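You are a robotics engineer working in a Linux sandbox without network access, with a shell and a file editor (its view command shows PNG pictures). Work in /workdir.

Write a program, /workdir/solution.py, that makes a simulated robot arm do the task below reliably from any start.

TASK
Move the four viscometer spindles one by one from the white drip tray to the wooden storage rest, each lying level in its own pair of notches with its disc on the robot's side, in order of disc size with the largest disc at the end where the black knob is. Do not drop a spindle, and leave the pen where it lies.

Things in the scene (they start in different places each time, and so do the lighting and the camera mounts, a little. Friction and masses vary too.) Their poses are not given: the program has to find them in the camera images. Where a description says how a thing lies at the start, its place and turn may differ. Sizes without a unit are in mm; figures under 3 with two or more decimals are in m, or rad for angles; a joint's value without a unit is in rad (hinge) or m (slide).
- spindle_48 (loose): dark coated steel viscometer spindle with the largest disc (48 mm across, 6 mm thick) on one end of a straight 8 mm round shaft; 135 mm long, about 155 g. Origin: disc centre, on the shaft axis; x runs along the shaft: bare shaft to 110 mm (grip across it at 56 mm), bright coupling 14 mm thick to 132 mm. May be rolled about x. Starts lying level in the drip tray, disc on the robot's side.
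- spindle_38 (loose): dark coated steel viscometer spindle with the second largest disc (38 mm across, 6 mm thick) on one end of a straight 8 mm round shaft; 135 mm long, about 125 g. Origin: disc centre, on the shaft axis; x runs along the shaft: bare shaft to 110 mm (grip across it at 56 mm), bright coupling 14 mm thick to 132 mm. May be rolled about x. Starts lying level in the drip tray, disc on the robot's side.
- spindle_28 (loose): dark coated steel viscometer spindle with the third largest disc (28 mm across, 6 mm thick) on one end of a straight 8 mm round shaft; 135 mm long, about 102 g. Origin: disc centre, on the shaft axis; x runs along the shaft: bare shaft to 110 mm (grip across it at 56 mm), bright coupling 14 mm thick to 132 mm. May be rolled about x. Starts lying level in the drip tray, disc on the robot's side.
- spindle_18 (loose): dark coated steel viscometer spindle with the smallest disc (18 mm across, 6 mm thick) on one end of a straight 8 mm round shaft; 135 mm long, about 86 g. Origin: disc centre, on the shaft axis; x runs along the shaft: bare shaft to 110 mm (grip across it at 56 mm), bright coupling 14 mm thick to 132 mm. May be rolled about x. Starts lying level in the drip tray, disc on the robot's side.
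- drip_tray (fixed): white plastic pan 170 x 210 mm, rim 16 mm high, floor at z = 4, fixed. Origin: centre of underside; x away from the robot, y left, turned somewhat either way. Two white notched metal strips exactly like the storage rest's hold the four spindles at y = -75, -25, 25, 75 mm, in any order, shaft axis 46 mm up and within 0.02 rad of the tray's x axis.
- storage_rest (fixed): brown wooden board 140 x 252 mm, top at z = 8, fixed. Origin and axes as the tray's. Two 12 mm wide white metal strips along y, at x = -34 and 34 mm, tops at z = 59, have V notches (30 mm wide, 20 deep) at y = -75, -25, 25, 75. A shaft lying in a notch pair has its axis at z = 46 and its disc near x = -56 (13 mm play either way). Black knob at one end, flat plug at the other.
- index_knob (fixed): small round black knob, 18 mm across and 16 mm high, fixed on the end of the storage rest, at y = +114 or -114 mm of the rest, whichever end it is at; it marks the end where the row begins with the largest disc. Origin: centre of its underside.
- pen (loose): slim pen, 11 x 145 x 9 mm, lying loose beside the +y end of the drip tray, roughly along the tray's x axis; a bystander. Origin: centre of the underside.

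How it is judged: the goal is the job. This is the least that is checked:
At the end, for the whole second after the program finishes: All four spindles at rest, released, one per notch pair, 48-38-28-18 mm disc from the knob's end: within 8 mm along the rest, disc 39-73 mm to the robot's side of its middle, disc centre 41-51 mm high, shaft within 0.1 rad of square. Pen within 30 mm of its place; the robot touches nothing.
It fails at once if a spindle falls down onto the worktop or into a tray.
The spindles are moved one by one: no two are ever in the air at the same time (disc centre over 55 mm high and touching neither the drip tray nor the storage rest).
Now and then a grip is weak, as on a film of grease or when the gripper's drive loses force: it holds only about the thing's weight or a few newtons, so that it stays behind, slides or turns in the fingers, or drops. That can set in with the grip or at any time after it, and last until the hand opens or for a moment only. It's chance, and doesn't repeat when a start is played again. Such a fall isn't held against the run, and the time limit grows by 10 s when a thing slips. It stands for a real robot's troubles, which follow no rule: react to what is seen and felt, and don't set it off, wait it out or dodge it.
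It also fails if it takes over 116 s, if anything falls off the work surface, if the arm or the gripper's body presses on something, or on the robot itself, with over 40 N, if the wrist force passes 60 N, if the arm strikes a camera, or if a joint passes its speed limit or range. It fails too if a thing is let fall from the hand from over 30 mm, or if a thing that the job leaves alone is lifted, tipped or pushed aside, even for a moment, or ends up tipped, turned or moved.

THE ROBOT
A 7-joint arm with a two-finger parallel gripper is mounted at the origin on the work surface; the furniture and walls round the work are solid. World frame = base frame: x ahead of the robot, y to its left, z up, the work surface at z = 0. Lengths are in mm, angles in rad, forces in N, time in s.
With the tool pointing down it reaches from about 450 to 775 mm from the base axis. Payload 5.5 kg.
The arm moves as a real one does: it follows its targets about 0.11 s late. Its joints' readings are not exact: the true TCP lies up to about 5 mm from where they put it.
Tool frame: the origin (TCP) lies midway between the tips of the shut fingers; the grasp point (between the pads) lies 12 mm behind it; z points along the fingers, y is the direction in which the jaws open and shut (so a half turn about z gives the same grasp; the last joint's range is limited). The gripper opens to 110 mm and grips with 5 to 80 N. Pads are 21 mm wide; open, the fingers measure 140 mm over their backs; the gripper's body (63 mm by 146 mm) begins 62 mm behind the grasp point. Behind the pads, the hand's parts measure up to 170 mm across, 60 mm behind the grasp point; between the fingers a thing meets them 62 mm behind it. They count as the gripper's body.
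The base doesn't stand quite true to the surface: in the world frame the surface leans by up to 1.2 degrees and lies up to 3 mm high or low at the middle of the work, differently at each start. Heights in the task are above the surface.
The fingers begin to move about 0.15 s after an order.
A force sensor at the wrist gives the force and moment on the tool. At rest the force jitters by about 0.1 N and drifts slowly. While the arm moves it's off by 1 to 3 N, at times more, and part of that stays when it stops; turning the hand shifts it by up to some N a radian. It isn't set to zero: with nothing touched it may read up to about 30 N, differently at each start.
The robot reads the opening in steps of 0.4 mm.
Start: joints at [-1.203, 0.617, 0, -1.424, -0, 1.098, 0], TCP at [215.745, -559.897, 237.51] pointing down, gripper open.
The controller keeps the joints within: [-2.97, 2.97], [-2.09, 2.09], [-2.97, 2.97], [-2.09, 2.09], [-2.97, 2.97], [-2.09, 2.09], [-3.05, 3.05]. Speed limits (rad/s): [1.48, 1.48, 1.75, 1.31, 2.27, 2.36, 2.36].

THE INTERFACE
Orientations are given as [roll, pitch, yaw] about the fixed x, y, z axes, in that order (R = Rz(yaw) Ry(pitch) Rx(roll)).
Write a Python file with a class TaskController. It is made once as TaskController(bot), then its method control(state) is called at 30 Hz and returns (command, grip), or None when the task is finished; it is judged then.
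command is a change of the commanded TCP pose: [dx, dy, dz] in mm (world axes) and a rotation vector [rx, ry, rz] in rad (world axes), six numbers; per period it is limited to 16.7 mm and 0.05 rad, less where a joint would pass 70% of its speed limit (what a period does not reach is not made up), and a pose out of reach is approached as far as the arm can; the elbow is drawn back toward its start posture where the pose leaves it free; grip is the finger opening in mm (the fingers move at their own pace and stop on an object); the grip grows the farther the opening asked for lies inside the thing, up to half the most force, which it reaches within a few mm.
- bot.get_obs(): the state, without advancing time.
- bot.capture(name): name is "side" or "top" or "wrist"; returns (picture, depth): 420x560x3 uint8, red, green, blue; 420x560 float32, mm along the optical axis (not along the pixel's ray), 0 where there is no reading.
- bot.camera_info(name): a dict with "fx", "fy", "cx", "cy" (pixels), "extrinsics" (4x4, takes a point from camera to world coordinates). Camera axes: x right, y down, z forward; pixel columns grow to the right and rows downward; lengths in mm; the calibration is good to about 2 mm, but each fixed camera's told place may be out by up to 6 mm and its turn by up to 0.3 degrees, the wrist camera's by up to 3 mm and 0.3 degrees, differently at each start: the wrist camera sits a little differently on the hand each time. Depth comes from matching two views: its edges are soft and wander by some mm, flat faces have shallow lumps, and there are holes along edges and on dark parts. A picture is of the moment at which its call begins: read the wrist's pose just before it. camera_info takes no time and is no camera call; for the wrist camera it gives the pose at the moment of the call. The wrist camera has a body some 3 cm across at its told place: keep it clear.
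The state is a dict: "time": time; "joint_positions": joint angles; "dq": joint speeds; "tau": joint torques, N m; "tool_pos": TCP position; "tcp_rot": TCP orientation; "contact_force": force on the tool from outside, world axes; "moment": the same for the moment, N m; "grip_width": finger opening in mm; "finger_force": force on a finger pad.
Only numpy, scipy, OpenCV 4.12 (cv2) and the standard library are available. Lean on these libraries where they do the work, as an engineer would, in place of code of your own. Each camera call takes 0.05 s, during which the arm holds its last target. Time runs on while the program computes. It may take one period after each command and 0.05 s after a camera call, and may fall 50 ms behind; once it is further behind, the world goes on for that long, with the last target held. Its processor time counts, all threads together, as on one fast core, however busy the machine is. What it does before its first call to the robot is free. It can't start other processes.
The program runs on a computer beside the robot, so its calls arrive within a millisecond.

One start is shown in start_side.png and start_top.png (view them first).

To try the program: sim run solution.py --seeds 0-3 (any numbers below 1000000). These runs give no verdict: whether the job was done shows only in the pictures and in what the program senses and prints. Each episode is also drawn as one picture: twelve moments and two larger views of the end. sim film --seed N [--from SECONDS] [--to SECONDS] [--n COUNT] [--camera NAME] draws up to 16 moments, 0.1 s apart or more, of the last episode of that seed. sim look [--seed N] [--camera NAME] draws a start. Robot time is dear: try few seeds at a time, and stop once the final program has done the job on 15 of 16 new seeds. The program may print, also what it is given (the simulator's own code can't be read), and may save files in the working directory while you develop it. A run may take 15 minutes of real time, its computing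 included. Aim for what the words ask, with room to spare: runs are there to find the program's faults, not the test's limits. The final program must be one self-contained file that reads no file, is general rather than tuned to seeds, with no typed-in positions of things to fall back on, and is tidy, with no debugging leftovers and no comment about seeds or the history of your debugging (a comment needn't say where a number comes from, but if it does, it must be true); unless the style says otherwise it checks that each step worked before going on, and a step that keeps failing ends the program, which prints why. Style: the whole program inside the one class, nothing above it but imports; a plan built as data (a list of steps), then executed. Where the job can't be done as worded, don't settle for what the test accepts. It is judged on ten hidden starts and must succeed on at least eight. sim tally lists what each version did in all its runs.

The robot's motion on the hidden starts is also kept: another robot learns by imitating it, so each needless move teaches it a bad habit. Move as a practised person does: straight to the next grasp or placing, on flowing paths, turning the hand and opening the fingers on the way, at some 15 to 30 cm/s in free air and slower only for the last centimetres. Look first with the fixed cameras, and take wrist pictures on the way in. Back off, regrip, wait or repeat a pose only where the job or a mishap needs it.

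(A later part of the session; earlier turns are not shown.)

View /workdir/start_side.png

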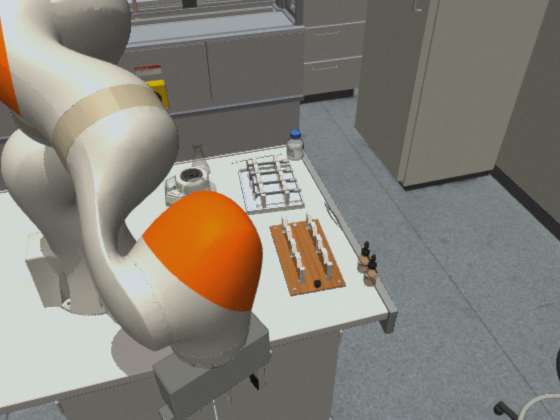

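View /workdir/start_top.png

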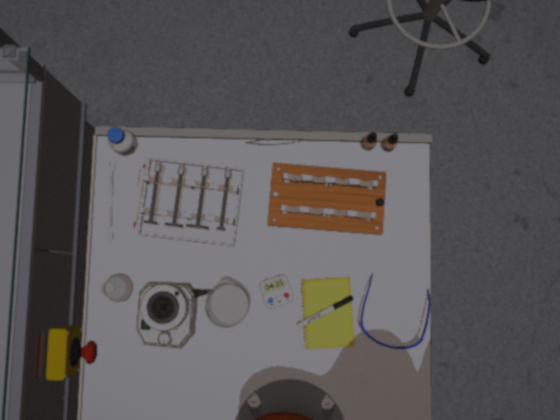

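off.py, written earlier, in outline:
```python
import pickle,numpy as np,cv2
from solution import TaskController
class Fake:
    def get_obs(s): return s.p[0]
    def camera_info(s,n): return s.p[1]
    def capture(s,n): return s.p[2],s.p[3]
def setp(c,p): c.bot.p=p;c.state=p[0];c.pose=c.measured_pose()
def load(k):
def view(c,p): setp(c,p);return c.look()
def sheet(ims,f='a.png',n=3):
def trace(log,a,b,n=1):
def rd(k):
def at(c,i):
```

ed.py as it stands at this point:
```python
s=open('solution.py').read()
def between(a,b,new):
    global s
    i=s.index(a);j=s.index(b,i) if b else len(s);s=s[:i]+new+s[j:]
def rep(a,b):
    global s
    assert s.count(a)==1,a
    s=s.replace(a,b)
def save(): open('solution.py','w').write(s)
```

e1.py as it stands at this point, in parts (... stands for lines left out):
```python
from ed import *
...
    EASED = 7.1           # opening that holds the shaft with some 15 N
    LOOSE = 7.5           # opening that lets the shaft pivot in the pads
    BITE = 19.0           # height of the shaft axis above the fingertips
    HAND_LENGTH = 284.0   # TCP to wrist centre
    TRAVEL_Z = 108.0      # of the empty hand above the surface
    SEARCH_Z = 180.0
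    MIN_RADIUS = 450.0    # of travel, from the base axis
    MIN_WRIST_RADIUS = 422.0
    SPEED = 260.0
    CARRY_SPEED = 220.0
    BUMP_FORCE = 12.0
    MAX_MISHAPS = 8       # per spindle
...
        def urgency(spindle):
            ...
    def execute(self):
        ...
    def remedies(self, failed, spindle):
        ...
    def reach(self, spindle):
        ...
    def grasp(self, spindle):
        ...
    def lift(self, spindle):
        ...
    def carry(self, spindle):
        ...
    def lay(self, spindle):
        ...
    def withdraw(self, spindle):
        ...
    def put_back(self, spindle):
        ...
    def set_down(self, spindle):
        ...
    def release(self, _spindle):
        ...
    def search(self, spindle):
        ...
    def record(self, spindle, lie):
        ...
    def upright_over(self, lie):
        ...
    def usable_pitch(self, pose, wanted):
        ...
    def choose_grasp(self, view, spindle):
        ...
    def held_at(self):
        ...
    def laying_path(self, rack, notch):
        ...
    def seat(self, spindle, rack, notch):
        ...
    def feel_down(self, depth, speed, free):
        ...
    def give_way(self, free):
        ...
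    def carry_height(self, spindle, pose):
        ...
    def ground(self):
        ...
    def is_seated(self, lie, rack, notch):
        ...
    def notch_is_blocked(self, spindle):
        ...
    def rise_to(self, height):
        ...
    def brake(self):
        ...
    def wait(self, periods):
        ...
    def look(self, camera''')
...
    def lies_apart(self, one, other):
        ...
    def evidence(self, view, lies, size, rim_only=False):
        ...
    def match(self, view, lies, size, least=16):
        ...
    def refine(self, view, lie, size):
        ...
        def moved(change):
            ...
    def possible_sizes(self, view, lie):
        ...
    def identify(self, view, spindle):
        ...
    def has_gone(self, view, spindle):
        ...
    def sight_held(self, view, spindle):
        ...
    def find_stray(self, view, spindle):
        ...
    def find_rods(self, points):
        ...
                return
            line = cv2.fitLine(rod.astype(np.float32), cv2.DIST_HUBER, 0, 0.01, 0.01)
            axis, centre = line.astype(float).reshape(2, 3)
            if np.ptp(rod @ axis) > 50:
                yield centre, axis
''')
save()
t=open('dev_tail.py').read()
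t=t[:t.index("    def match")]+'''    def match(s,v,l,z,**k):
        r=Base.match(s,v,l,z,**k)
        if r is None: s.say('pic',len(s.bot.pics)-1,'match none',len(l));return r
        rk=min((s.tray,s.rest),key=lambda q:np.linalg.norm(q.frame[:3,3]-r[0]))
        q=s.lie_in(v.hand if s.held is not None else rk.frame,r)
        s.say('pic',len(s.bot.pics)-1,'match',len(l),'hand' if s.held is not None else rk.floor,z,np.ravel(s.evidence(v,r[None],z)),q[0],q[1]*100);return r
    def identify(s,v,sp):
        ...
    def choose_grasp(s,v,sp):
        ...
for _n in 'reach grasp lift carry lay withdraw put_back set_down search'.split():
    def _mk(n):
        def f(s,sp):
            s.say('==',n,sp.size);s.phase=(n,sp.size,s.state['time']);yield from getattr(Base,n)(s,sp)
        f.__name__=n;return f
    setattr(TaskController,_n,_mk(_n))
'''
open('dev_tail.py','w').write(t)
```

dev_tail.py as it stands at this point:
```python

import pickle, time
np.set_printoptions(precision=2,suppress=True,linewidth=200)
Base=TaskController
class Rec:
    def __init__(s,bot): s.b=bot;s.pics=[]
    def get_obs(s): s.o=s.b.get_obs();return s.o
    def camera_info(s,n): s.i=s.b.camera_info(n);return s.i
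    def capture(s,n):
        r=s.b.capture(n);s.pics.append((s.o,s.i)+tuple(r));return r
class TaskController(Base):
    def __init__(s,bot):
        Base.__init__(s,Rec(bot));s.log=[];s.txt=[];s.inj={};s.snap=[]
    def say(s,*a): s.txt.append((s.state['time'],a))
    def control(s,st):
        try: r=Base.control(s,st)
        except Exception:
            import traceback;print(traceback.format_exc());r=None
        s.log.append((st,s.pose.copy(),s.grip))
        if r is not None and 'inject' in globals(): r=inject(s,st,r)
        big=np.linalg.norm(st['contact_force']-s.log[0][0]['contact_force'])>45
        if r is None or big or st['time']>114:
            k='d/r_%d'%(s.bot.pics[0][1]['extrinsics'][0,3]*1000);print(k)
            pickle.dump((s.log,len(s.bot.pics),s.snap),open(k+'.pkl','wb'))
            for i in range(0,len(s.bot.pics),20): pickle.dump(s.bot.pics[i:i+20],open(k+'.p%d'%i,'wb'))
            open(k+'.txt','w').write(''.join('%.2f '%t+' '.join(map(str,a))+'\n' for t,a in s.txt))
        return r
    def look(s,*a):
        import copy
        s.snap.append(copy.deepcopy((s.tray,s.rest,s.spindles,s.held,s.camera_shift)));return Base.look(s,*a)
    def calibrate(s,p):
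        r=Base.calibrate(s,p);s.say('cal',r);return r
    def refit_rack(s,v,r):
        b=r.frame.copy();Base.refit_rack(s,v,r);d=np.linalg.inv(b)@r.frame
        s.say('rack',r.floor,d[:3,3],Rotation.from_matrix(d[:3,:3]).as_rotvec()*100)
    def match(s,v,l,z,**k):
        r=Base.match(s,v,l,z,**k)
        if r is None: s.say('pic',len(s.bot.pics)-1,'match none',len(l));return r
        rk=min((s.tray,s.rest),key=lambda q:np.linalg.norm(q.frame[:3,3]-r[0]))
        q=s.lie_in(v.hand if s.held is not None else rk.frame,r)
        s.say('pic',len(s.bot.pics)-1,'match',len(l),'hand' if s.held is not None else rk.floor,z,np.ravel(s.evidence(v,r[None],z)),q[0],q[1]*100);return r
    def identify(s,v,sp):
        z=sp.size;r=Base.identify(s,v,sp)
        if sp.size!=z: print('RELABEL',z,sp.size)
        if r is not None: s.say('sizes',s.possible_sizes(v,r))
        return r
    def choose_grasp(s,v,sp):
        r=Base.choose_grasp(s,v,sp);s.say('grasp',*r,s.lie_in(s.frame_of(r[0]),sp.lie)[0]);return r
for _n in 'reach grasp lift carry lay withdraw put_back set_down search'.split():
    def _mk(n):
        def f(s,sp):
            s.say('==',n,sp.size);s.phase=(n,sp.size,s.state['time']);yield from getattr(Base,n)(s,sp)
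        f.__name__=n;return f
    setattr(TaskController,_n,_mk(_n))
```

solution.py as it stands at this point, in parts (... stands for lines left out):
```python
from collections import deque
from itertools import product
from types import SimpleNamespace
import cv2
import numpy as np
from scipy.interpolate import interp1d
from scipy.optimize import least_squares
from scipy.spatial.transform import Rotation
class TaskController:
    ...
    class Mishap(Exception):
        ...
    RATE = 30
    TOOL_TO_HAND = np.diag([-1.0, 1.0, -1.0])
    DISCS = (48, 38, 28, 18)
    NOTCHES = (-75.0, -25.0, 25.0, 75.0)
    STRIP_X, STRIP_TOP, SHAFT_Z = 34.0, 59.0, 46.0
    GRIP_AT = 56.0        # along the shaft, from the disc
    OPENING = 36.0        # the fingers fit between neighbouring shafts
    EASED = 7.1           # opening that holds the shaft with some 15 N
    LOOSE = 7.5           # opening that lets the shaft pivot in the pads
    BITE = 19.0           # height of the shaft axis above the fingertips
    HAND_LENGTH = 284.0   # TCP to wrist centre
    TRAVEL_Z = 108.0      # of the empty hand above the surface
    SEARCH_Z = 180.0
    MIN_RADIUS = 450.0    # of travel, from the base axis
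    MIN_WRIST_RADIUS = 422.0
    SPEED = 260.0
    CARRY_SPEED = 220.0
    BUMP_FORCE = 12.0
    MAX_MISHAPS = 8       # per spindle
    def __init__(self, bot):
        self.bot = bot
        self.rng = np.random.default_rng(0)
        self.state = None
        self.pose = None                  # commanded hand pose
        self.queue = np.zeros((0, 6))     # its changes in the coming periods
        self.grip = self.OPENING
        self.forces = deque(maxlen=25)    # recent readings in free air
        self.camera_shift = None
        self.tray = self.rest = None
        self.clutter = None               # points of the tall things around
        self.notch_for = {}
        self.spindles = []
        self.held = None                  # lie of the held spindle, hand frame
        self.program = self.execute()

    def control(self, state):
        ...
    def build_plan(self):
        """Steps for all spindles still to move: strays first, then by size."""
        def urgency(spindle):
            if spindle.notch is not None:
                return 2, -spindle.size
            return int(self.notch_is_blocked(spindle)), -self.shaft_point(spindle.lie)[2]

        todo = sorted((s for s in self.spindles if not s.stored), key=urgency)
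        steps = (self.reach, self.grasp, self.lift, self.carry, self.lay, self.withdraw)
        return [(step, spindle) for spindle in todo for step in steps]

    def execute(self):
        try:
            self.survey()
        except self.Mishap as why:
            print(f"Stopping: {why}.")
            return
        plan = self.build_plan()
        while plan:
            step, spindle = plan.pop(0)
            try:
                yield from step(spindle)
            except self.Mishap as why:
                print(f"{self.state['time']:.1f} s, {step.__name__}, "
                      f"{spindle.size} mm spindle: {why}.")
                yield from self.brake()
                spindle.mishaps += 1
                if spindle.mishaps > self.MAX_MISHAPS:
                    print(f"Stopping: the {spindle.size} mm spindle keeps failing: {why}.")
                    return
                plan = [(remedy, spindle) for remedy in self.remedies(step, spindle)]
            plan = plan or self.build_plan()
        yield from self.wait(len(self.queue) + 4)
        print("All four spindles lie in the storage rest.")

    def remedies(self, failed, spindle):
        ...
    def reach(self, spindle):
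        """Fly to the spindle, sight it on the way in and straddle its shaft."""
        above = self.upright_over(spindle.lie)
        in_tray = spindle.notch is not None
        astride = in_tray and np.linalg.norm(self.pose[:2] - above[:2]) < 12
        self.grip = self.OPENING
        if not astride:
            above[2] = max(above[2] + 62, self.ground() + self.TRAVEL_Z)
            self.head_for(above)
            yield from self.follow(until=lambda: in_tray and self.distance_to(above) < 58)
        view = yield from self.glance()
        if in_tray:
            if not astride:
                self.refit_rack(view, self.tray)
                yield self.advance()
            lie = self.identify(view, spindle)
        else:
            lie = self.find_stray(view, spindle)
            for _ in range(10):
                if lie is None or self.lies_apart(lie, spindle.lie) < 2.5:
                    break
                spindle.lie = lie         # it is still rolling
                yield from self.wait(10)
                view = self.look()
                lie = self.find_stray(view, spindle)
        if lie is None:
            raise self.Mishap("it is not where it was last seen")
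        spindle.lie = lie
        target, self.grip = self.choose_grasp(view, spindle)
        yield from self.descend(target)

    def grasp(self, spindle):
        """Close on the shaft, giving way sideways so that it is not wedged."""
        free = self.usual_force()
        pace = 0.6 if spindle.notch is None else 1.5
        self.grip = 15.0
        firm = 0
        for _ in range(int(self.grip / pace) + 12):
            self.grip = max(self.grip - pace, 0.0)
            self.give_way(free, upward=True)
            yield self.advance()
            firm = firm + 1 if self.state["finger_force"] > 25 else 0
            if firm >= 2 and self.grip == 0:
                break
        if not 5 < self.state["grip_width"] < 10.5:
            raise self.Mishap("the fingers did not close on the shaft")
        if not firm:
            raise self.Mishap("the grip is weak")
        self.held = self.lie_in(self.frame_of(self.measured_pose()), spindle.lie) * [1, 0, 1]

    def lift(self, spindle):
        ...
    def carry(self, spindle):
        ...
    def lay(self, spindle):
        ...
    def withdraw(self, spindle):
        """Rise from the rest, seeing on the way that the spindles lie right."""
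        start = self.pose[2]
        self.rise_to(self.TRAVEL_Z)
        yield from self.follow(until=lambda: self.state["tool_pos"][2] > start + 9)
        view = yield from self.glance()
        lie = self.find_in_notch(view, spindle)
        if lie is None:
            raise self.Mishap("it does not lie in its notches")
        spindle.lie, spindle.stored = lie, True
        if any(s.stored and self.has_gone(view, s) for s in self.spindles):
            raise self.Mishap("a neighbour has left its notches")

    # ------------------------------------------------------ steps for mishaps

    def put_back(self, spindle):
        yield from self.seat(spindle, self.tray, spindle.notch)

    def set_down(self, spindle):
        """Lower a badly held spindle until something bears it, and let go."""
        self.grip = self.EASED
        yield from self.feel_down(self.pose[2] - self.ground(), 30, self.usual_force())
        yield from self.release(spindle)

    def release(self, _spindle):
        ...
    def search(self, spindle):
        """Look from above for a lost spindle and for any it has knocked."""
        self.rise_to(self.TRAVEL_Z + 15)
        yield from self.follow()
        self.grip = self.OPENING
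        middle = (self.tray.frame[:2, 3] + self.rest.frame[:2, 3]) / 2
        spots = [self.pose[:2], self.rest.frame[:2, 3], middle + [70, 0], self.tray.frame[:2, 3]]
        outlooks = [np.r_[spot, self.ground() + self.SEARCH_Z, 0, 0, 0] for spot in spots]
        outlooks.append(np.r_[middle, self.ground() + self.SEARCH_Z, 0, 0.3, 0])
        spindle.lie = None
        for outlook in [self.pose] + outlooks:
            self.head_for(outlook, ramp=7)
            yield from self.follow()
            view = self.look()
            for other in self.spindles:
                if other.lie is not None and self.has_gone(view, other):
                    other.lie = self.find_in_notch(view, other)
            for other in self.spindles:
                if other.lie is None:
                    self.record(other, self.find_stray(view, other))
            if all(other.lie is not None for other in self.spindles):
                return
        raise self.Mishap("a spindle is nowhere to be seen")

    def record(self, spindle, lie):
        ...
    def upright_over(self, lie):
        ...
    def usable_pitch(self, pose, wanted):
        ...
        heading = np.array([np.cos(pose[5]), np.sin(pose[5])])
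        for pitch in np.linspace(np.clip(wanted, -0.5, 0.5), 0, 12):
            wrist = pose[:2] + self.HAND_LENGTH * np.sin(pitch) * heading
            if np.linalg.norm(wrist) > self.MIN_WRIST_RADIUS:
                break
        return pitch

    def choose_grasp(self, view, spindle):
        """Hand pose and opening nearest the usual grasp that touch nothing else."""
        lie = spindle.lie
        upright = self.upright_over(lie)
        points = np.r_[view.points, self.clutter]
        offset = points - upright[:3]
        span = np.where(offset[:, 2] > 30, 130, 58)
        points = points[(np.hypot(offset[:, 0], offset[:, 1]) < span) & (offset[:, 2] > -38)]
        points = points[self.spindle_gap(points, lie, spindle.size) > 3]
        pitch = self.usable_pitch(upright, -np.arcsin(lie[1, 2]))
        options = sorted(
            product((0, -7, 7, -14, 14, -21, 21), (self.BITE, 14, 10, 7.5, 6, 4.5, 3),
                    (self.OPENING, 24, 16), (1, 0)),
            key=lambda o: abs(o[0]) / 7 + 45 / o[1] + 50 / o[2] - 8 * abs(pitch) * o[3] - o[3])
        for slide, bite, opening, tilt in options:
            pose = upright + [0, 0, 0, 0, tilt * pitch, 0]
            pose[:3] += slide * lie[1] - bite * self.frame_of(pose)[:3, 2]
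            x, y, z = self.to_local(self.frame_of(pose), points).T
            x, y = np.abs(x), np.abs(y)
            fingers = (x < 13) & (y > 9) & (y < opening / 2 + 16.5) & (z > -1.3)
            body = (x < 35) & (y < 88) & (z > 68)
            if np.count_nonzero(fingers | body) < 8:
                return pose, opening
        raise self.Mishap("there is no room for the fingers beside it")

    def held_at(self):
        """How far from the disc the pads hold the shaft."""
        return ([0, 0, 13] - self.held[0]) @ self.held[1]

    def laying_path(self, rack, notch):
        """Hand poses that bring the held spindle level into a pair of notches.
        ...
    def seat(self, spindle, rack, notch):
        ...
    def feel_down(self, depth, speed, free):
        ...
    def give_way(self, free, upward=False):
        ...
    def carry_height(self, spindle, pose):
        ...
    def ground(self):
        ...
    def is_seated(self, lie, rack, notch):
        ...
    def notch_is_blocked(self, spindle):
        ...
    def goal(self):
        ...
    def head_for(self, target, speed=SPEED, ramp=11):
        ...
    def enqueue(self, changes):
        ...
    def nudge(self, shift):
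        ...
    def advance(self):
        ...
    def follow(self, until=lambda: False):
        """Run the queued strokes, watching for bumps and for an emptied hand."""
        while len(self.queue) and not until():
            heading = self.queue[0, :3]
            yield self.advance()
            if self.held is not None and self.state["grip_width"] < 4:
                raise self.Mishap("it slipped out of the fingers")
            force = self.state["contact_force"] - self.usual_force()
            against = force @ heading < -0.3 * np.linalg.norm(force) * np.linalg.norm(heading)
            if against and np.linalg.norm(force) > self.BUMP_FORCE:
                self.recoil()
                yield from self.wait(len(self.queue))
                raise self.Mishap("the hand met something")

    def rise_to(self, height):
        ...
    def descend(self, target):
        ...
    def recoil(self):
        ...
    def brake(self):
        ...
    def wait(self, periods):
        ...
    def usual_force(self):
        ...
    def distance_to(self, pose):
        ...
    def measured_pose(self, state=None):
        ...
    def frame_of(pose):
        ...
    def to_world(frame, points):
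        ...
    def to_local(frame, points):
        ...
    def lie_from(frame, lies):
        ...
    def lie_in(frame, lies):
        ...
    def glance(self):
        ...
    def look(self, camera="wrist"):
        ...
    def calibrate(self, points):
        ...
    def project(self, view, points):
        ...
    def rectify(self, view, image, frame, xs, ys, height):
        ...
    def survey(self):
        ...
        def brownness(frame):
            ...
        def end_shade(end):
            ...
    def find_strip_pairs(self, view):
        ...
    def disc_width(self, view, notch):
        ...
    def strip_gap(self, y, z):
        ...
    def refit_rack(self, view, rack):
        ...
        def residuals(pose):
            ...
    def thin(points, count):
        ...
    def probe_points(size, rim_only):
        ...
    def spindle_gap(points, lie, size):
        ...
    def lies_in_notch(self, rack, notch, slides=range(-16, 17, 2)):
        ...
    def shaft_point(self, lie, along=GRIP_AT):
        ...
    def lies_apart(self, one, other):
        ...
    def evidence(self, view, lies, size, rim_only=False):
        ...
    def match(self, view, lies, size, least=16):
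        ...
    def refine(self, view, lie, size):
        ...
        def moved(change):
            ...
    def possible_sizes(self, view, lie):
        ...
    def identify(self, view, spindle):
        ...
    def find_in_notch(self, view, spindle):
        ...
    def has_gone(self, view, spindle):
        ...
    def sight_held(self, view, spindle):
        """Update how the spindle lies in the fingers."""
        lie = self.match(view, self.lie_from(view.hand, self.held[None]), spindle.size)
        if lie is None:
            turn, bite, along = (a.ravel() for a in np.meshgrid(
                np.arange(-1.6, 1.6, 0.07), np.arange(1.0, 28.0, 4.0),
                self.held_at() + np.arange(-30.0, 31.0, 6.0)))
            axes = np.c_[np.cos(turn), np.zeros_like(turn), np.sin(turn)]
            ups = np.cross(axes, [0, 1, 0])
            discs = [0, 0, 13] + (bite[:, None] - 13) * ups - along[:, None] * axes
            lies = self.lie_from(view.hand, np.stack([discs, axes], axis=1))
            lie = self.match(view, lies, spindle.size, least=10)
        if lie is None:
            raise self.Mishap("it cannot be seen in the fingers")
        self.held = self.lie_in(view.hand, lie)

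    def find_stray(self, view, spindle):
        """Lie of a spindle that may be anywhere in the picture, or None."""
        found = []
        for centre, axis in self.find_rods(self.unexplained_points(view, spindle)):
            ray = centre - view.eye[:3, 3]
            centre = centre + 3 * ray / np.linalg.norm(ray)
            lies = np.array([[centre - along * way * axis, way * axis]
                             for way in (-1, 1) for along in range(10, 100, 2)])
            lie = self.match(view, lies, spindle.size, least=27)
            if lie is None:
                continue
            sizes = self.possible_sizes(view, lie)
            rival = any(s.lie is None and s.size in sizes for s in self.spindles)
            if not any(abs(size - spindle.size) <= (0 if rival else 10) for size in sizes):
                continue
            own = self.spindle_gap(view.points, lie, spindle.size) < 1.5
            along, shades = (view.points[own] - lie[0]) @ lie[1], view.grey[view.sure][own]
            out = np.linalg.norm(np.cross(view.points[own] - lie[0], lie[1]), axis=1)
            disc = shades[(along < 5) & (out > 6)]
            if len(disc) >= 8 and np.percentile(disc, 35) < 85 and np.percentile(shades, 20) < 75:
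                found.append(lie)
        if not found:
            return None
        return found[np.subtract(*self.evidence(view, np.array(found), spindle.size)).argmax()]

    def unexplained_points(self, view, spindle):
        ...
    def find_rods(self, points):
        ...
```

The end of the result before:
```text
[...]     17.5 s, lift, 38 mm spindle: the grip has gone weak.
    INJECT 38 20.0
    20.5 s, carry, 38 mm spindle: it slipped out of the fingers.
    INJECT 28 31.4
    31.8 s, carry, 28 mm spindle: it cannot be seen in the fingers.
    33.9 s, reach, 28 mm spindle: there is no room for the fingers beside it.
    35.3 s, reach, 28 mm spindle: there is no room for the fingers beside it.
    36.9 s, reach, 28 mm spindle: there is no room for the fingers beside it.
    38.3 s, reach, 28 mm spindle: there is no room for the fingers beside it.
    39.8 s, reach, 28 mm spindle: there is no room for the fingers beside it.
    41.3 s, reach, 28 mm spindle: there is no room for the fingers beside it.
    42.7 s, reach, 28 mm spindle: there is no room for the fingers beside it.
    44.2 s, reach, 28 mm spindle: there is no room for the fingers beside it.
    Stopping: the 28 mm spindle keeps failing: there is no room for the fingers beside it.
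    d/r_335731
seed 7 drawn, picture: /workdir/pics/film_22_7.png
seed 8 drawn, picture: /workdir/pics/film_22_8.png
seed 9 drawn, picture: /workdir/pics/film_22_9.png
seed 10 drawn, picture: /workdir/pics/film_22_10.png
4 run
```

```bash
cd /workdir; cat > show.py <<'E'
from off import *
def show(W):
  ims=[]
  for k,w in W:
    c,log,pics=load(k)
    ims+=[cv2.resize(lab(pics,i),None,fx=.8,fy=.8) for i,p in enumerate(pics) if any(a<p[0]['time']<b for a,b in w)]
  sheet(ims,n=4)
E
python3 -c "
from show import *
show([(316164,[(6,8.5)]),(312653,[(41,49),(56,58)]),(320408,[(24,26.3)]),(335731,[(32.5,34)])])
trace(load(312653)[1],44.6,46,2);trace(load(316164)[1],6.,7.4,2)"; awk '$1>39' d/r_312653.txt; awk '$1>5.5&&$1<9' d/r_316164.txt; tail -n 2 d/r_320408.txt d/r_335731.txt
```

View /workdir/a.png

```text
44.66 [ 474.01 -159.46   80.18] [  0.53 -34.09   1.93] [ 2.28  2.72 -0.93] 0.0 7.8 38.4
44.77 [ 474.39 -185.21   81.76] [  0.23 -19.03   0.24] [ 0.68 -4.07 -1.28] 7.1 7.8 38.4
44.84 [ 474.54 -194.81   81.93] [ -1.46 -13.1   -1.66] [ 0.85 -0.39 -2.47] 7.1 7.8 38.4
44.91 [ 474.1  -202.41   81.48] [-2.97 -6.31 -6.84] [ 1.45 -1.44 -0.88] 7.1 7.8 38.4
44.98 [ 472.81 -206.58   79.09] [ -1.68  -2.18 -13.99] [ 0.87 -1.66 -0.25] 7.1 7.8 31.8
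45.04 [ 471.71 -208.19   73.32] [  0.42  -0.61 -19.39] [-0.09 -0.26 -0.11] 7.1 7.8 30.6
45.11 [ 471.67 -208.69   64.54] [  1.41  -0.16 -21.28] [ 0.82 -0.26 -1.72] 7.1 7.8 30.5
45.17 [ 472.31 -208.81   54.25] [  1.49  -0.07 -19.03] [ 1.62  0.49 -1.97] 7.1 7.8 30.5
45.24 [ 473.   -208.85   44.38] [  1.23  -0.05 -13.97] [ 0.95 -2.6   0.13] 7.1 7.8 26.0
45.31 [ 473.68 -209.     36.78] [0. 0. 0.] [ 0.    0.37 22.43] 7.1 7.8 28.1
45.38 [ 474.39 -209.17   33.75] [-0.71  0.17  3.04] [ 2.28 -0.09 18.89] 7.1 7.8 27.1
45.44 [ 474.04 -209.1    35.34] [-0.36  0.1   1.44] [ 1.24 -1.07  1.94] 7.1 7.8 26.8
45.51 [ 473.81 -209.1    36.33] [-0.13  0.1   0.45] [ 1.39 -1.14 -0.34] 7.1 7.8 27.8
45.58 [ 473.72 -209.08   36.64] [-0.03  0.08  0.14] [ 1.43 -0.81 -1.52] 7.1 7.8 28.2
45.69 [ 473.67 -209.07   36.74] [ 0.01  0.07 -1.95] [ 1.25 -0.59 -1.22] 7.1 7.8 28.2
45.76 [ 473.75 -209.07   36.17] [0. 0. 0.] [ 0.96 -0.67  3.6 ] 20.0 7.8 28.0
45.83 [ 473.8  -209.1    35.36] [-0.05  0.02  0.81] [ 1.27 -0.68  3.81] 20.0 7.8 27.8
45.89 [ 473.77 -209.1    35.78] [-0.02  0.03  0.39] [ 1.22 -0.71  1.23] 20.0 7.8 27.6
45.96 [ 473.77 -209.09   36.04] [-0.02  0.01  0.19] [ 1.67 -0.39  0.06] 20.0 14.4 0.1
6.03 [486.98 224.42  92.11] [-0.14 29.79  0.06] [-0.53  0.24 -1.39] 0.0 7.0 40.0
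6.09 [487.01 238.96  92.13] [-0.14 32.29  0.05] [-0.79 -0.2  -1.92] 0.0 7.0 40.0
6.16 [487.06 253.81  92.12] [-0.17 31.6   0.07] [-0.22 -1.1  -1.47] 0.0 7.0 40.0
6.28 [486.9  276.36  92.18] [ 0.24 14.32 -0.59] [-0.92  1.53  0.76] 7.1 9.2 0.1
6.34 [486.97 284.01  92.05] [ 0.86 11.36 -3.96] [-1.24  1.47  0.82] 7.1 10.0 0.0
6.41 [487.33 290.02  90.83] [  1.05   8.08 -10.55] [-0.88  0.36  1.48] 7.1 10.0 0.0
6.47 [487.99 294.68  86.84] [  0.55   3.72 -17.26] [-0.67  1.54  2.66] 7.1 9.2 0.0
6.54 [488.45 297.28  79.43] [  0.18   1.13 -21.05] [-0.37  1.56  1.05] 7.1 7.8 0.0
6.61 [488.64 298.17  69.57] [  0.07   0.25 -20.81] [0.06 0.31 1.5 ] 7.1 7.4 0.0
6.67 [488.67 298.37  59.14] [  0.1    0.06 -16.76] [-0.42  0.2  -0.6 ] 7.1 7.0 0.0
6.74 [488.94 298.44  50.6 ] [0. 0. 0.] [-2.84 -6.71 40.08] 7.1 7.4 20.1
6.81 [489.23 298.44  46.58] [-0.29  0.    4.01] [ 1.52 -1.28 14.31] 7.1 7.4 15.9
6.88 [488.91 298.37  48.55] [0.04 0.07 2.04] [-0.68 -0.01 -0.85] 7.1 7.4 15.6
6.94 [488.95 298.44  49.95] [-0.01 -0.01  0.65] [-0.78 -0.21 -0.76] 7.1 7.4 15.5
7.01 [488.96 298.42  50.4 ] [-0.01  0.01  0.2 ] [-0.74  0.06 -1.53] 7.1 7.4 15.5
7.12 [488.92 298.42  50.55] [0.02 0.02 0.05] [-0.62 -0.02 -1.46] 20.0 7.4 15.5
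7.19 [488.92 298.4   50.56] [0.02 0.03 0.04] [-0.59  0.01 -1.31] 20.0 7.4 15.5
7.26 [488.93 298.42  50.57] [0.01 0.02 0.03] [-1.07 -0.02  0.03] 20.0 8.9 0.0
7.33 [488.93 298.43  50.61] [0.   0.01 0.39] [-0.8   0.29 -0.03] 20.0 17.4 0.0
7.39 [488.93 298.4   50.7 ] [-0.01  0.03  2.76] [-0.61  0.15 -0.37] 20.0 19.2 0.0
39.77 == search 18
40.58 pic 34 match 90 8.0 18 [33  0] [-64.23   7.1   63.46] [96.93 23.11 -8.35]
41.06 pic 35 match 90 8.0 18 [37  3] [53.98 34.61 53.31] [-97.18 -22.2    7.91]
41.06 pic 35 match none 90
41.54 pic 36 match 90 8.0 18 [56  0] [-65.97   6.77  63.76] [96.98 22.85 -8.49]
41.54 == reach 18
42.19 pic 37 match 90 8.0 18 [58  0] [-64.93   6.73  63.93] [96.82 23.54 -8.5 ]
42.19 pic 37 match none 90
42.19 grasp [ 472.69 -112.49   39.65    0.      0.09    0.19] 36.0 [-63.   0.  19.]
43.17 == grasp 18
44.04 == lift 18
44.11 pic 38 match 1 hand 18 [20  0] [-61.55   2.51  30.04] [ 99.45  -2.98 -10.02]
44.11 == carry 18
44.69 pic 39 match 1 hand 18 [21  0] [-61.28  -1.25  30.24] [99.46  4.15 -9.51]
44.77 rack 8.0 [-0.05 -0.1  -0.22] [-0.18 -0.1  -0.01]
44.77 == lay 18
45.61 pic 40 match none 1
45.61 pic 40 match none 3542
45.61 == set_down 18
45.96 == search 18
46.99 pic 41 match none 17
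46.99 pic 41 match none 90
46.99 pic 41 match 90 8.0 38 [40  0] [-51.65 -75.33  45.62] [100.     0.22  -0.31]
46.99 pic 41 match none 90
46.99 pic 41 match 90 8.0 18 [43  4] [ 52.31 -67.71  51.86] [-97.47 -19.57  10.78]
47.48 pic 42 match 90 8.0 18 [46  0] [-63.7  -93.41  64.47] [ 96.84  22.67 -10.4 ]
47.48 == reach 38
48.16 pic 43 match 90 8.0 38 [38  0] [-51.52 -75.04  45.6 ] [100.    -0.    -0.11]
48.16 grasp [ 478.04 -209.12   27.01    0.      0.01   -0.05] 36.0 [-56.  -0.  19.]
49.08 == grasp 38
49.94 == lift 38
50.31 pic 44 match 1 hand 38 [22  0] [-56.13   1.29  19.59] [100.    -0.81  -0.5 ]
50.31 == carry 38
50.89 pic 45 match 1 hand 38 [22  0] [-55.74   0.95  19.88] [100.    -0.48  -0.79]
50.98 rack 8.0 [-0.04  0.26  0.09] [0.1  0.02 0.19]
50.98 == lay 38
52.11 == withdraw 38
52.48 pic 46 match 17 8.0 38 [21  0] [-55.63  24.79  46.34] [100.     0.18  -0.47]
52.48 == reach 18
53.29 pic 47 match 90 8.0 18 [56  0] [-65.85   6.63  63.41] [96.97 22.98 -8.35]
53.29 pic 47 match none 90
53.67 pic 48 match 90 8.0 18 [53  2] [-66.34   7.32  63.89] [97.25 21.38 -9.2 ]
53.67 pic 48 match none 90
53.67 grasp [ 464.37 -114.18   39.74    0.      0.1     0.17] 36.0 [-56.  -0.  19.]
54.92 == grasp 18
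55.79 == lift 18
55.86 pic 49 match 1 hand 18 [19  1] [-55.98 -12.92  16.05] [99.45 10.05  2.81]
55.86 == carry 18
56.44 pic 50 match 1 hand 18 [18  2] [-51.97  -9.73   3.04] [98.07  6.99 18.24]
56.52 rack 8.0 [ 0.06 -0.3  -0.02] [-0.01  0.03 -0.12]
56.52 == lay 18
57.46 pic 51 match none 1
57.46 pic 51 match 3542 hand 18 [25  0] [-41.59   0.1   18.77] [ 99.2    0.01 -12.63]
57.46 == lay 18
58.91 == withdraw 18
59.27 pic 52 match 17 8.0 18 [23  0] [-48.5  -74.34  45.46] [100.    -0.31  -0.2 ]
5.58 pic 4 match 1 hand 48 [22  0] [-54.55   0.16  19.4 ] [100.     0.21  -0.02]
6.16 pic 5 match 1 hand 48 [22  0] [-54.62   0.11  19.25] [100.     0.33   0.15]
6.24 rack 8.0 [ 2.86  7.45 -0.28] [-0.39  0.63  0.41]
6.24 == lay 48
7.04 pic 6 match none 1
7.04 pic 6 match 3542 hand 48 [22  0] [-61.12  -0.35   3.8 ] [100.     0.51   0.67]
7.29 == withdraw 48
7.66 pic 7 match 17 8.0 48 [33  0] [-61.41  74.86  45.84] [100.     0.21   0.04]
7.66 == reach 38
==> d/r_320408.txt <==
36.52 pic 36 match none 90
36.52 pic 36 match none 90

==> d/r_335731.txt <==
44.19 pic 43 match 90 8.0 28 [58  0] [-17.05 140.43  13.34] [99.69 -5.67 -5.51]
44.19 pic 43 match none 90
```

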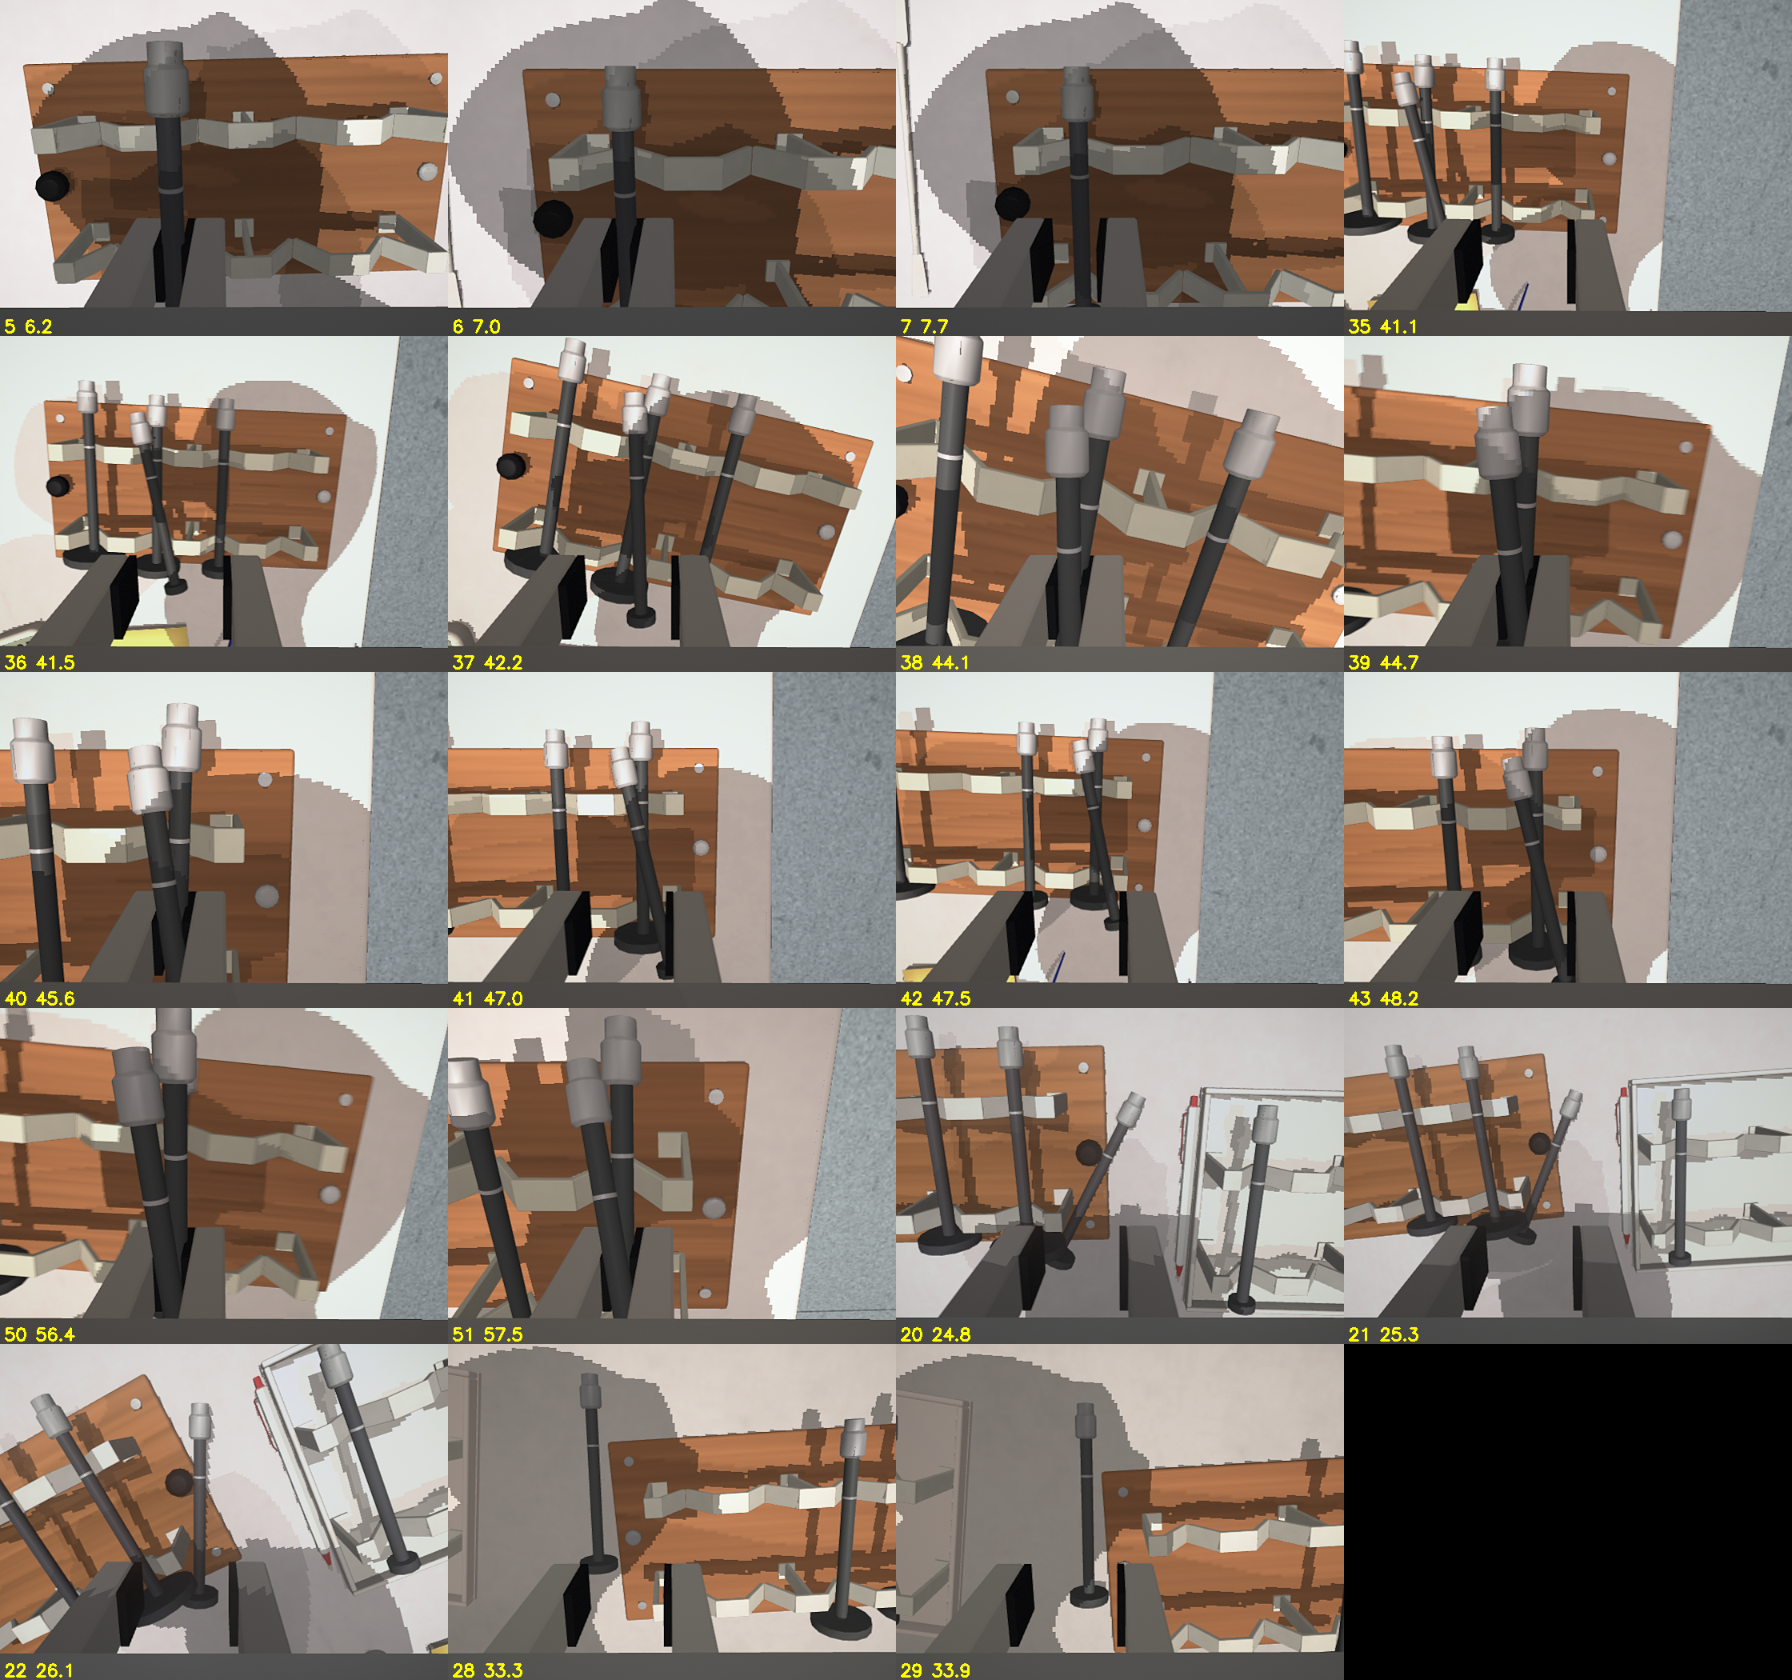

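```bash
cd /workdir; cat > e6.py <<'E'
from ed import *
between("    def choose_grasp","    def held_at",'''    def obstacles(self, view, spindle):
        """Points seen around a spindle, and points along the other spindles' backs."""
        points = np.r_[view.points, self.clutter]
        offset = points - self.shaft_point(spindle.lie)
        span = np.where(offset[:, 2] > 50, 150, 85)
        points = points[(np.hypot(offset[:, 0], offset[:, 1]) < span) & (offset[:, 2] > -36)]
        points = points[self.spindle_gap(points, spindle.lie, spindle.size) > 3]
        shafts = [self.shaft_point(other.lie, np.arange(0, 133, 3)[:, None]) + [0, 0, 3]
                  for other in self.spindles if other is not spindle]
        return self.thin(points, 15000), np.vstack(shafts)

    def hand_fits(self, pose, opening, obstacles):
        """Whether the hand is clear there, with no second spindle in its jaws."""
        seen, shafts = (self.to_local(self.frame_of(pose), points) for points in obstacles)

        def within(points, half_x, half_y, lowest):
            x, y, z = points.T
            return (np.abs(x) < half_x) & (np.abs(y) < half_y) & (z > lowest)

        jaws = 12.5, opening / 2 + 15.5, -1.3
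        fingers = within(seen, *jaws) & (np.abs(seen[:, 1]) > 9)
        hits = np.count_nonzero(fingers | within(seen, 35, 88, 68))
        return hits < 6 and not within(shafts, *jaws).any()

    def straddling(self, lie, slide, bite, pitch=0.0):
        pose = self.upright_over(lie) + [0, 0, 0, 0, pitch, 0]
        pose[:3] += slide * lie[1] - bite * self.frame_of(pose)[:3, 2]
        return pose

    def choose_grasp(self, lie, obstacles):
        """The clear hand pose and opening nearest the usual grasp, or None."""
        def cost(option):
            slide, bite, opening, pitch = option
            return abs(slide) / 7 + 45 / bite + 50 / opening - 10 * abs(pitch)

        tilt = self.usable_pitch(self.upright_over(lie), -np.arcsin(lie[1, 2]))
        options = product(range(-20, 21, 4), (self.BITE, 14, 10, 7.5, 6, 4.5, 3.5),
                          (self.OPENING, 24, 15), (tilt, 0) if abs(tilt) > 0.1 else (tilt,))
        for slide, bite, opening, pitch in sorted(options, key=cost):
            pose = self.straddling(lie, slide, bite, pitch)
            if self.hand_fits(pose, opening, obstacles):
                return pose, opening
        return None

    def choose_rake(self, lie, obstacles):
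        """Start and end pose of a fingertip stroke that rolls a spindle into the open."""
        x, y, z = self.to_local(self.frame_of(self.upright_over(lie)), obstacles[0]).T
        crowding = (np.abs(x) < 45) & (np.abs(y) < 26) & (z > -5)
        way = -1 if np.sign(y[crowding]).sum() > 0 else 1
        options = product(range(-36, 65, 4), (3, 1.5, 0, -1, -2), (22, 14))
        for slide, bite, length in sorted(options, key=lambda o: abs(o[0]) / 12 - o[1] - o[2] / 4):
            start = self.straddling(lie, slide, bite)
            end = start + way * length * np.r_[self.frame_of(start)[:3, 1], 0, 0, 0]
            if all(self.hand_fits(pose, self.RAKE_OPENING, obstacles) for pose in (start, end)):
                return start, end
        raise self.Mishap("there is no room for the fingers beside it")

''')
rep('''        target, self.grip = self.choose_grasp(view, spindle)
        yield from self.descend(target)
''','''        obstacles = self.obstacles(view, spindle)
        choice = self.choose_grasp(lie, obstacles)
        if choice is None:
            yield from self.rake(*self.choose_rake(lie, obstacles))
            raise self.Mishap("it had to be rolled clear first")
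        target, self.grip = choice
        yield from self.descend(target)
''')
rep("    EASED =","    RAKE_OPENING = 18.0\n    EASED =")
rep('''    def set_down(''','''    def rake(self, start, end):
        self.grip = self.RAKE_OPENING
        yield from self.descend(start)
        self.head_for(end, speed=25)
        yield from self.follow()

    def set_down(''')
rep("self.grip = 15.0","self.grip = min(self.grip, 15.0)")
rep('''        yield from self.follow()
        self.grip = self.OPENING
        middle''','''        yield from self.follow(until=lambda: self.pose[2] > self.ground() + 85)
        self.grip = self.SEARCH_OPENING
        yield from self.follow()
        yield from self.wait(int(max(self.grip - self.state["grip_width"], 0) / 7))
        middle''')
rep("    EASED =","    SEARCH_OPENING = 100.0    # keeps the fingers out of the middle of the picture\n    EASED =")
rep('''            if len(disc) >= 8 and np''','''            both_ends = len(disc) >= 8 and np.count_nonzero(along > 116) >= 8
            if both_ends and np''')
rep('''        if any(s.stored and self.has_gone(view, s) for s in self.spindles):
            raise self.Mishap("a neighbour has left its notches")
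''','''
    def inspect(self, _spindle):
        """Draw back over the rest and see that the whole row lies right."""
        self.head_for(np.r_[self.to_world(self.rest.frame, [0, 0, self.SEARCH_Z - 30]),
                            0, 0, self.goal()[5]], speed=170)
        yield from self.follow()
        view = self.look()
        astray = [s for s in self.spindles if self.find_in_notch(view, s) is None]
        for spindle in astray:
            spindle.lie, spindle.stored = None, False
        if astray:
            raise self.Mishap("the row is not complete")
        self.done = True
''')
rep("        return [(step, spindle) for spindle in todo for step in steps]","        plan = [(step, spindle) for spindle in todo for step in steps]\n        return plan + [(self.inspect, self.spindles[-1])]")
rep('''        plan = self.build_plan()
        while plan:
''','''        plan = []
        while not self.done:
            plan = plan or self.build_plan()
''')
rep("            plan = plan or self.build_plan()\n        yield from self.wait(len(self.queue) + 4)\n","")
rep("        self.program =","        self.done = False\n        self.program =")
rep('''                return 2, -spindle.size
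''','''                return 2, -spindle.size
            if spindle.mishaps > self.MAX_MISHAPS / 2:
                return 3, 0               # the others may be what hems it in
''')
rep('''            heading = self.queue[0, :3]
''','''            heading, was_firm = self.queue[0, :3], self.state["finger_force"] > 7
''')
rep('''            force = self.state["contact_force"] - self.usual_force()
            against''','''            if self.grip == self.EASED and was_firm and self.state["finger_force"] <= 7:
                raise self.Mishap("the grip has gone weak")
            force = self.state["contact_force"] - self.usual_force()
            against''')
rep('''        self.held = self.lie_in(view.hand, lie)
''','''        self.held = self.lie_in(view.hand, lie)
        if abs(self.shaft_point(self.held, self.held_at())[1]) > 5:
            raise self.Mishap("it is not between the pads")
''')
save()
t=open('dev_tail.py').read()
t=t.replace("""v,sp):
        r=Base.choose_grasp(s,v,sp);s.say('grasp',*r,s.lie_in(s.frame_of(r[0]),sp.lie)[0]);return r""","""l,o):
        r=Base.choose_grasp(s,l,o)
        if r: s.say('grasp',*r,s.lie_in(s.frame_of(r[0]),l)[0])
        return r""").replace("set_down search","set_down search inspect")
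open('dev_tail.py','w').write(t)
E
python3 e6.py; cat > t4.py <<'E'
from off import *
import time
for k,i,z in ((312653,37,18),(320408,22,28),(335731,29,28)):
    c,log,pics=load(k);v=at(c,i);s=[s for s in c.spindles if s.size==z][0];s.lie=l=c.find_stray(v,s);t=time.time()
    o=c.obstacles(v,s);g=c.choose_grasp(l,o)
    if g: print('grasp',g,c.lie_in(c.frame_of(g[0]),l)[0])
    else:
        g=c.choose_rake(l,o);print('rake',g,c.lie_in(c.frame_of(g[0]),l)[0])
    print(time.time()-t)
E
python3 t4.py && (cat solution.py dev_tail.py inj.py; echo "SALT=0;NUM=3") > dev.py && sim run dev.py --seeds 8-10
```

```text
grasp (array([ 466.84, -113.7 ,   51.77,    0.  ,    0.09,    0.19]), 36.0) [-56.   -0.    7.5]
0.008044958114624023
rake (array([496.9 , 107.03,  10.93,   0.  ,   0.  ,  -0.36]), array([489.21,  86.42,  10.93,   0.  ,   0.  ,  -0.36])) [-63.98  -0.     1.78]
0.05228137969970703
rake (array([488.99,  16.11,  10.7 ,   0.  ,   0.  ,   0.05]), array([487.87,  38.08,  10.7 ,   0.  ,   0.  ,   0.05])) [-51.87   0.     3.64]
0.05024361610412598
seed 8: ran (47.57 s, 0.1 s of it while the program computed)
  peaks (forces smoothed over 0.04 s; joint_speed as a share of its limit): {'wrist_N': 14.46, 'joint_speed': 0.39}
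  printed:
    5.3 s, lift, 48 mm spindle: the grip has gone weak.
    INJECT 48 8.4
    8.7 s, carry, 48 mm spindle: it cannot be seen in the fingers.
    INJECT 28 26.2
    26.7 s, carry, 28 mm spindle: it slipped out of the fingers.
    INJECT 18 38.7
    39.2 s, carry, 18 mm spindle: it slipped out of the fingers.
    All four spindles lie in the storage rest.
    d/r_312653
seed 9: ran (56.01 s, 0.69 s of it while the program computed)
  peaks (forces smoothed over 0.04 s; joint_speed as a share of its limit): {'wrist_N': 11.51, 'joint_speed': 0.52}
  printed:
    INJECT 38 11.5
    11.9 s, carry, 38 mm spindle: it cannot be seen in the fingers.
    INJECT 28 22.9
    23.4 s, carry, 28 mm spindle: it cannot be seen in the fingers.
    26.2 s, reach, 28 mm spindle: it is not where it was last seen.
    30.1 s, reach, 28 mm spindle: it had to be rolled clear first.
    35.8 s, reach, 28 mm spindle: it had to be rolled clear first.
    40.3 s, reach, 28 mm spindle: it had to be rolled clear first.
    All four spindles lie in the storage rest.
    d/r_320408
seed 10: ran (49.73 s, 0.28 s of it while the program computed)
  peaks (forces smoothed over 0.04 s; joint_speed as a share of its limit): {'wrist_N': 5.77, 'joint_speed': 0.6}
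  printed:
    INJECT 48 5.8
    6.0 s, carry, 48 mm spindle: it has sagged in the fingers.
    INJECT 38 18.2
    18.7 s, carry, 38 mm spindle: it slipped out of the fingers.
    INJECT 28 30.2
    30.6 s, carry, 28 mm spindle: it cannot be seen in the fingers.
    34.9 s, reach, 28 mm spindle: it had to be rolled clear first.
    All four spindles lie in the storage rest.
    d/r_335731
seed 8 drawn, picture: /workdir/pics/film_25_8.png
seed 9 drawn, picture: /workdir/pics/film_25_9.png
seed 10 drawn, picture: /workdir/pics/film_25_10.png
3 run
```

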